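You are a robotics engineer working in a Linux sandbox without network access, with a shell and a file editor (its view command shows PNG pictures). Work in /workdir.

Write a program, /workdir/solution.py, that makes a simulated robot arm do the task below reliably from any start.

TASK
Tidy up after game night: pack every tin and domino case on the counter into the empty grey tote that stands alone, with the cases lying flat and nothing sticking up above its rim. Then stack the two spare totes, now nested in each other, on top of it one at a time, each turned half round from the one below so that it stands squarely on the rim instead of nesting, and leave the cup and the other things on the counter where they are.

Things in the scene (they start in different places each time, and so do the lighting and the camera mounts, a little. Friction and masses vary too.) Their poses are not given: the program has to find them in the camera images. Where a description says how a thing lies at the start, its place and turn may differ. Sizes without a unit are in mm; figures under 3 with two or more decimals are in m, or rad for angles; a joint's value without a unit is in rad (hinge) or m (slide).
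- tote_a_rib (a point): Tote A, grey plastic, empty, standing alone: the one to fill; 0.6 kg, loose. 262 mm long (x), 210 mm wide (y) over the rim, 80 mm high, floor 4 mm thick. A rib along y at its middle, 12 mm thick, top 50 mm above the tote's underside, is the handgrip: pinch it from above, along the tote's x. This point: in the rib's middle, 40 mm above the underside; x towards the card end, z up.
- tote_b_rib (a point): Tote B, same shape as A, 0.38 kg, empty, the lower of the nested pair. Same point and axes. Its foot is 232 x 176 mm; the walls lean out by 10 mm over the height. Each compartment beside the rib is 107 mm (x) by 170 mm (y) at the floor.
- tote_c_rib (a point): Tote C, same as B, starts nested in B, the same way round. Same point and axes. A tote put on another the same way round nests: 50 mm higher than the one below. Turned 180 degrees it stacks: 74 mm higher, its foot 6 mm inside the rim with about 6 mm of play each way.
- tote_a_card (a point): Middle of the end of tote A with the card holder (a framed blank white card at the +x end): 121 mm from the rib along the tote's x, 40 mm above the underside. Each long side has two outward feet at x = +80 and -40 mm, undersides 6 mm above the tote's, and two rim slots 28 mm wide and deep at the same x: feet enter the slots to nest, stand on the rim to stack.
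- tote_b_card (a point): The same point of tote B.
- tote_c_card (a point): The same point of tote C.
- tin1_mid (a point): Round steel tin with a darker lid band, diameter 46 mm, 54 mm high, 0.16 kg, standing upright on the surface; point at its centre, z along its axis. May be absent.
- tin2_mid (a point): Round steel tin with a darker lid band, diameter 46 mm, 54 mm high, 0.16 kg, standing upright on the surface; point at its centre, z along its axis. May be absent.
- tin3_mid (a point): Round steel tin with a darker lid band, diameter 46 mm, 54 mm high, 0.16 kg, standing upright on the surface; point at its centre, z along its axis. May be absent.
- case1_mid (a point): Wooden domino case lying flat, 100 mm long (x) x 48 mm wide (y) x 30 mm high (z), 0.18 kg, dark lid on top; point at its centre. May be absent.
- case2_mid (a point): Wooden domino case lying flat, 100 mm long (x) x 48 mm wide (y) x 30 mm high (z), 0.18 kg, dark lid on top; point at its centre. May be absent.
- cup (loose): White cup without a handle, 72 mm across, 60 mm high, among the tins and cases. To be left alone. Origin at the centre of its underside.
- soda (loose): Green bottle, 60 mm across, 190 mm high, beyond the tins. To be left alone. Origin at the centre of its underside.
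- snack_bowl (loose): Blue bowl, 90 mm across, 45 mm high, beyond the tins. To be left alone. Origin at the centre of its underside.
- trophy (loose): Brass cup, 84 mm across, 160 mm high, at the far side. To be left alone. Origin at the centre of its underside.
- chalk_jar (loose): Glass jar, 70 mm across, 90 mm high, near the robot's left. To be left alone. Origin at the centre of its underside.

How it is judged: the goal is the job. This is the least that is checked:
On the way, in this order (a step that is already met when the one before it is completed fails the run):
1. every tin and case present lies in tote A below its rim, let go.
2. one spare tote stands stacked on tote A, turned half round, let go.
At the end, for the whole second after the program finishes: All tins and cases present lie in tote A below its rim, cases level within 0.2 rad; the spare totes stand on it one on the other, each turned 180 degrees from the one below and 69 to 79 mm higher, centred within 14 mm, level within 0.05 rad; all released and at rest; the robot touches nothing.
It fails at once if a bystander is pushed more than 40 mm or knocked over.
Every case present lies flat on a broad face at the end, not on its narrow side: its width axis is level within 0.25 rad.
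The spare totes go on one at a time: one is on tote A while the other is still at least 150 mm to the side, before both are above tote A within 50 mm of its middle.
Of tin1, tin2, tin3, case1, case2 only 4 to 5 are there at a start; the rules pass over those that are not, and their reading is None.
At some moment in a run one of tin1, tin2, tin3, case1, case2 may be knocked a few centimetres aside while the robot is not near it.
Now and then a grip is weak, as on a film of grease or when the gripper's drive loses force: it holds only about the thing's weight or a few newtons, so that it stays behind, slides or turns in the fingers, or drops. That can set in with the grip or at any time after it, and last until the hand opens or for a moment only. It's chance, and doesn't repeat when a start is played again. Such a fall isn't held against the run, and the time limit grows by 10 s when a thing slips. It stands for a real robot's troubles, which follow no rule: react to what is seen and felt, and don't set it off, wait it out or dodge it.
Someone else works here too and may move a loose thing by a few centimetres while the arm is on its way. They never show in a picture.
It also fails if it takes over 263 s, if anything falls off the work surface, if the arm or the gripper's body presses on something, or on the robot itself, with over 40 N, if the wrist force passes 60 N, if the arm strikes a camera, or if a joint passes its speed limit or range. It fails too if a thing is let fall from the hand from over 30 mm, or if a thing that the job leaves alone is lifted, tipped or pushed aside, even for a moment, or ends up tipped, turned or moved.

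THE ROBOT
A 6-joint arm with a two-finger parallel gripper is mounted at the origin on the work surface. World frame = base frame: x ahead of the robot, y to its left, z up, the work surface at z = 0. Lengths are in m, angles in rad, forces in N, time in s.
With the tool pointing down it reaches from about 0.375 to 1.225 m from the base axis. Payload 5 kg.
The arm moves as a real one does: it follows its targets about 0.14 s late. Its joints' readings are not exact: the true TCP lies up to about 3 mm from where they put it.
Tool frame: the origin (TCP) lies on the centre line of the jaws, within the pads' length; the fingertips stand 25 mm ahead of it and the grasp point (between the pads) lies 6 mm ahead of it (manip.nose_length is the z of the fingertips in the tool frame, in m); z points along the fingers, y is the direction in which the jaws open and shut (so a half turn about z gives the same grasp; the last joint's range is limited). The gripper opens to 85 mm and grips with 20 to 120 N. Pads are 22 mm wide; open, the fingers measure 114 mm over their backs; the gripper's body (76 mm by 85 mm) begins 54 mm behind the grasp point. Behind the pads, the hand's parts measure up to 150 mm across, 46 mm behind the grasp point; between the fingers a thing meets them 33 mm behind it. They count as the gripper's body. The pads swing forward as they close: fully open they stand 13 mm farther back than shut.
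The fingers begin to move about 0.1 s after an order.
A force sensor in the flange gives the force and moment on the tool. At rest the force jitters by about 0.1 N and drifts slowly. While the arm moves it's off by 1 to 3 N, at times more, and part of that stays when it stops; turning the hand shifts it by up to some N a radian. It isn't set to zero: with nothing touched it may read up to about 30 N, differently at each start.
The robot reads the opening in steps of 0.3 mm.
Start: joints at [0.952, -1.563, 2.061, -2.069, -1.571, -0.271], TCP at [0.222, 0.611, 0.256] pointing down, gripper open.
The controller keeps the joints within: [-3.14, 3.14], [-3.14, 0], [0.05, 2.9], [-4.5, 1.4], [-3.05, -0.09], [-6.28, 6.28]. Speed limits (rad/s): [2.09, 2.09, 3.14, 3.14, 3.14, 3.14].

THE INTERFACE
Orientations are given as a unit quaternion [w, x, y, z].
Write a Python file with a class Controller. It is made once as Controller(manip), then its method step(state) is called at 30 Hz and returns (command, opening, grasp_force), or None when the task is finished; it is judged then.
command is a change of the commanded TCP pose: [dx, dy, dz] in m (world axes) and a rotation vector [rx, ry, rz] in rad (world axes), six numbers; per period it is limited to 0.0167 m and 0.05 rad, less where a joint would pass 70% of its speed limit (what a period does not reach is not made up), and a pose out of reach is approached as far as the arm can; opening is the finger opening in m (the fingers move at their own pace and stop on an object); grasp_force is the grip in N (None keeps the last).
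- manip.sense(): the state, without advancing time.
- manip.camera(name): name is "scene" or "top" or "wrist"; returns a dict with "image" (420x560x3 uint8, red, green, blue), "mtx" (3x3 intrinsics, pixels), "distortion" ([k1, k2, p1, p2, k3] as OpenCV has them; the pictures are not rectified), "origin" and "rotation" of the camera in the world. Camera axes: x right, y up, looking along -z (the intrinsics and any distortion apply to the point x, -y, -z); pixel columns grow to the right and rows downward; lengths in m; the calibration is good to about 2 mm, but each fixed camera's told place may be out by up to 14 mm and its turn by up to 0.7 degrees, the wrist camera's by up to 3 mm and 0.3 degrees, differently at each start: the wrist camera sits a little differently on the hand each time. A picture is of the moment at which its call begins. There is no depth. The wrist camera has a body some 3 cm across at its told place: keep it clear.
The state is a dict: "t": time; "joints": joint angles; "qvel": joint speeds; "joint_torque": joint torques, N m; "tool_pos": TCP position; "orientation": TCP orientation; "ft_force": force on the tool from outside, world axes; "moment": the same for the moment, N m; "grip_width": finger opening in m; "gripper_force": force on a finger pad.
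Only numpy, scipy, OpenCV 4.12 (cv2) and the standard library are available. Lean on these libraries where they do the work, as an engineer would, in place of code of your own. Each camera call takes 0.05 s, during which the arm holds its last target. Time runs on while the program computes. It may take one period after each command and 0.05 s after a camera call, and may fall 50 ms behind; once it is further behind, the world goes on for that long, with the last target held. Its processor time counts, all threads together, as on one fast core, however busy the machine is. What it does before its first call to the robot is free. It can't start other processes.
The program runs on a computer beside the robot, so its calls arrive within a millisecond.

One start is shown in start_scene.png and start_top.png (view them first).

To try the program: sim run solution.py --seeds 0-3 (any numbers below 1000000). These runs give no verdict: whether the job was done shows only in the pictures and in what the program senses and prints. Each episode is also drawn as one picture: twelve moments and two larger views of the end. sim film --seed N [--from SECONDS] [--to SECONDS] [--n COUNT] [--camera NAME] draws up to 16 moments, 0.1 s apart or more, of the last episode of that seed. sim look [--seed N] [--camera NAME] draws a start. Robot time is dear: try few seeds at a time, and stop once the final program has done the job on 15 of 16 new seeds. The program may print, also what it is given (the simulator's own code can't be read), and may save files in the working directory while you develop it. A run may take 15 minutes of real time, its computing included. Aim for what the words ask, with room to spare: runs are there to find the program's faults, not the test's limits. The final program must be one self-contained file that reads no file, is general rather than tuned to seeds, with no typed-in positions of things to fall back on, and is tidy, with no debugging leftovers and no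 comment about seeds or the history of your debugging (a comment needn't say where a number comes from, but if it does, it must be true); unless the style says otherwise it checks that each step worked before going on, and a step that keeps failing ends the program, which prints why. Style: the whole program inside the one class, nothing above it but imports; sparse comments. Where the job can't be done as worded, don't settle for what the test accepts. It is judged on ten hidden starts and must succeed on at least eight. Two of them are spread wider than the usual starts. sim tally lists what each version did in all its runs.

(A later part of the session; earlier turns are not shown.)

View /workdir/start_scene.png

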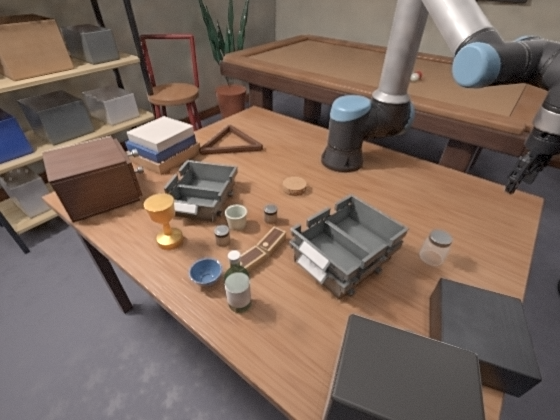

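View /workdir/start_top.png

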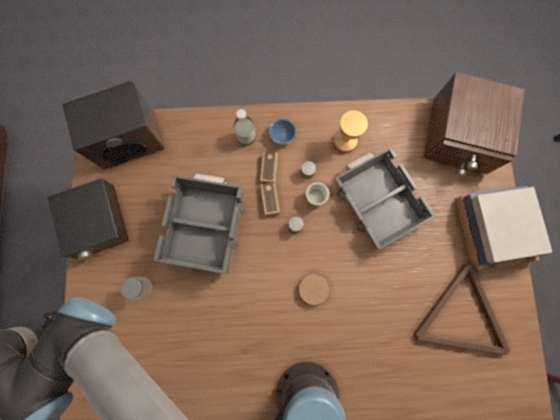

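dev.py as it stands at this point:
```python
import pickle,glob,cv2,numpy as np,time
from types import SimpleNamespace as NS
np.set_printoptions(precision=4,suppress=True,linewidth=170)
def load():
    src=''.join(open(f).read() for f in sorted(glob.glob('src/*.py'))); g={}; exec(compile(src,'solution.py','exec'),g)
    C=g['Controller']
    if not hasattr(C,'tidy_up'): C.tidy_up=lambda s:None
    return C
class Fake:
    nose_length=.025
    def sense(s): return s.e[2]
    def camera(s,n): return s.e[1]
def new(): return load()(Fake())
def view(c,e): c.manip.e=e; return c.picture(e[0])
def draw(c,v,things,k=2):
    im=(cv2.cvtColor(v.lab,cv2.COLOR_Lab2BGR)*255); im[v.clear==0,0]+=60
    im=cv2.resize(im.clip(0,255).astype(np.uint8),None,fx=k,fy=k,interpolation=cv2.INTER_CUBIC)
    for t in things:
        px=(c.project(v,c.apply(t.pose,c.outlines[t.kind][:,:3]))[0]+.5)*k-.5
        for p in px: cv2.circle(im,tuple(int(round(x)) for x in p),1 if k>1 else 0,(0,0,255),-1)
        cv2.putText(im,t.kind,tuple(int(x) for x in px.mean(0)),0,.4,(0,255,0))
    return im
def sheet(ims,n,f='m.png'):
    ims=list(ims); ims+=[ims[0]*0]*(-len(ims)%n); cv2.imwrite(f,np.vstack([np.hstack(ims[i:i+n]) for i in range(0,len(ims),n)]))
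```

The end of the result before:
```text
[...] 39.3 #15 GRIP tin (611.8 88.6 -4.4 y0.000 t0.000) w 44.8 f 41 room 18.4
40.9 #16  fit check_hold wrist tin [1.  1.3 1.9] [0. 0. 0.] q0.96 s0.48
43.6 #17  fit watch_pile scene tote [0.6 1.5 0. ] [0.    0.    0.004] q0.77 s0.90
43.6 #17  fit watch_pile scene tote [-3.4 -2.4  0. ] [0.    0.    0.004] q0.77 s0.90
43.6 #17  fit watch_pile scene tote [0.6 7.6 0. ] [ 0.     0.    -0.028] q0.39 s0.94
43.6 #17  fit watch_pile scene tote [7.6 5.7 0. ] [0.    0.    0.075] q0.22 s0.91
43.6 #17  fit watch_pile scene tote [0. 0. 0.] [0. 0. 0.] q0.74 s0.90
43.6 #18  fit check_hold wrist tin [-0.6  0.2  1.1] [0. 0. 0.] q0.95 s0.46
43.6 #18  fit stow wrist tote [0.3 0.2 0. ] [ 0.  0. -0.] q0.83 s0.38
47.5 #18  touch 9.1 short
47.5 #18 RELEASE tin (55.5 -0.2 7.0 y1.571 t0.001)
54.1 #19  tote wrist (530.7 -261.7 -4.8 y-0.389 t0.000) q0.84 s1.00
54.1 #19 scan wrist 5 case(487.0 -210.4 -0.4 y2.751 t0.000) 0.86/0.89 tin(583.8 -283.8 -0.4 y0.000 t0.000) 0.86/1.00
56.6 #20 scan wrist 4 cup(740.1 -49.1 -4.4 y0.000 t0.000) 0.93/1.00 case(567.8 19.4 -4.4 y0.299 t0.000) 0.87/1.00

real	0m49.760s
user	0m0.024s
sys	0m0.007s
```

```bash
cd /workdir; cat >> dev.py <<'E'
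def at(c,e):
    c.mounts=dict(e[3]); c.things=[NS(kind=k,pose=p) for k,p in e[4]]; T=[t for t in c.things if t.kind=='tote']
    if T: c.base=min(T,key=lambda t:t.pose[2,3]); c.floor=c.base.pose[2,3]; c.pile=[c.base]
    c.held=e[5] and NS(kind=e[5][0],in_hand=e[5][1],width=e[2]['grip_width']); c.lens=np.array([.0728,-.0092,-.1171])
    v=view(c,e); c.target=c.tool(); return v
def run(n): return pickle.load(open('data/run_%s.pkl'%n,'rb'))
E
cat > show.py <<'E'
from dev import *
import sys
ims=[]
for a in sys.argv[1:]:
    if len(a)==6: L,tr=run(a); continue
    c=new(); v=at(c,L[int(a)]); ims.append(draw(c,v,c.things,1))
sheet(ims,min(3,len(ims)))
E
python3 show.py 337893 9 12 11 15 16 18 19 20 17
python3 - <<'E'
from dev import *
L,tr=run('337893')
for i in (20,15,9):
  c=new(); v=at(c,L[i])
  for t in c.search(v,'tin',(.62,.05,c.floor),.14,5):
    c.fit([v],[t],c.SLIDE,(6,3,2)); print(i,t.pose[:3,3],t.score,t.quality,t.seen,c.plausible(v,t))
m=(tr[:,0]>26)&(tr[:,0]<29.2); print(tr[m][::3,[0,3,4,5,6,10,11]])
E
```

View /workdir/m.png

```text
20 [ 0.5441  0.0704 -0.0048] 0.89135265 1.0 1.0 True
20 [ 0.702   0.0567 -0.0048] 0.8523562 0.6875 1.0 True
20 [ 0.7428 -0.0303 -0.0048] 0.6553384 0.6666666666666666 1.0 True
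20 [ 0.6025  0.0294 -0.0048] 0.41742665 0.375 1.0 True
20 [ 0.5563  0.0147 -0.0048] 0.39569235 0.4375 1.0 True
15 [ 0.6117  0.0885 -0.0046] 0.9231573 0.7916666666666666 1.0 True
15 [ 0.7016  0.0576 -0.0046] 0.688776 0.8947368421052632 0.7916666666666666 True
15 [ 0.5489  0.06   -0.0046] 0.6650578 0.868421052631579 0.7916666666666666 True
15 [ 0.6528  0.0639 -0.0046] 0.21159568 0.20833333333333334 1.0 False
15 [ 0.5836  0.0158 -0.0046] 0.20921761 0.2647058823529412 0.7083333333333334 True
9 [ 0.5481  0.0603 -0.0044] 0.7732806 0.75 0.8333333333333334 True
9 [ 0.5106 -0.0152 -0.0044] 0.4532915 0.3125 1.0 True
9 [ 0.5509 -0.0073 -0.0044] 0.44055513 0.2608695652173913 0.9583333333333334 True
9 [ 0.4863 -0.0174 -0.0044] 0.2964507 0.22916666666666666 1.0 True
9 [ 0.5078  0.0264 -0.0044] 0.26459855 0.16666666666666666 1.0 False
[[ 26.025    0.0959  -2.7285  -4.0227 -14.3709   0.0474  41.3726]
 [ 26.125    0.0909  -3.1663  -4.5317 -14.533    0.0474  41.3733]
 [ 26.225    0.0859  -3.1921  -3.7938 -14.9866   0.0474  41.373 ]
 [ 26.325    0.0809  -3.3752  -3.9291 -14.4306   0.0474  41.3729]
 [ 26.425    0.0759  -2.436   -4.0225 -14.645    0.0474  41.3738]
 [ 26.525    0.0709  -2.5367  -4.4171 -14.7596   0.0474  41.3739]
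 [ 26.625    0.0666  -2.4431  -4.2892 -14.8605   0.0474  41.3738]
 [ 26.725    0.0646  -3.1285  -4.4836 -15.0299   0.0474  41.3724]
 [ 26.825    0.0642  -2.7952  -4.3977 -14.3104   0.0474  41.3722]
 [ 26.925    0.0641  -2.9071  -4.3791 -14.3378   0.0474  41.3716]
 [ 27.025    0.0636  -2.7721  -4.434  -14.7251   0.0474  41.3704]
 [ 27.125    0.0612  -2.7366  -3.7068 -15.1804   0.0474  41.3718]
 [ 27.225    0.0576  -1.7847  -4.4503 -15.5571   0.0474  41.3719]
 [ 27.325    0.0538  -2.7483  -3.8304 -14.8296   0.0474  41.3718]
 [ 27.425    0.0499  -3.4171  -4.2012 -14.6924   0.0474  41.3724]
 [ 27.525    0.046   -2.6559  -4.2914 -14.7735   0.0474  41.3728]
 [ 27.625    0.0421  -2.4987  -4.4146 -14.9846   0.0474  41.372 ]
 [ 27.725    0.0382  -2.4211  -3.525  -14.4103   0.0474  41.3724]
 [ 27.825    0.0353  -3.0496  -4.4191 -15.3251   0.0474  41.373 ]
 [ 27.925    0.0343  -2.7143  -4.1306 -15.0581   0.0474  41.3727]
 [ 28.025    0.0341  -2.5231  -4.054  -14.6805   0.0474  41.3725]
 [ 28.125    0.0341  -2.6712  -3.9379 -14.7675   0.0474  41.3723]
 [ 28.225    0.0338  -2.2361  -4.2308 -14.2833   0.0474  41.3719]
 [ 28.325    0.0331  -2.7796  -4.4646 -14.3317   0.0474  41.3721]
 [ 28.425    0.0324  -5.5321  -1.0079   5.1417   0.0474  43.7586]
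 [ 28.525    0.0326  -2.1125  -4.533  -12.579    0.0474  41.4944]
 [ 28.625    0.0325  -2.3764  -4.1371 -13.0287   0.0531   0.    ]
 [ 28.725    0.0325  -2.282   -4.3238 -12.6763   0.0534   0.    ]
 [ 28.825    0.0325  -2.3473  -4.3725 -12.9084   0.0534   0.    ]
 [ 28.925    0.0325  -2.2109  -4.0954 -12.992    0.0534   0.    ]
 [ 29.025    0.0331  -2.5143  -4.3941 -13.4016   0.0534   0.    ]
 [ 29.125    0.0355  -2.3985  -4.5369 -13.989    0.0534   0.    ]]
```

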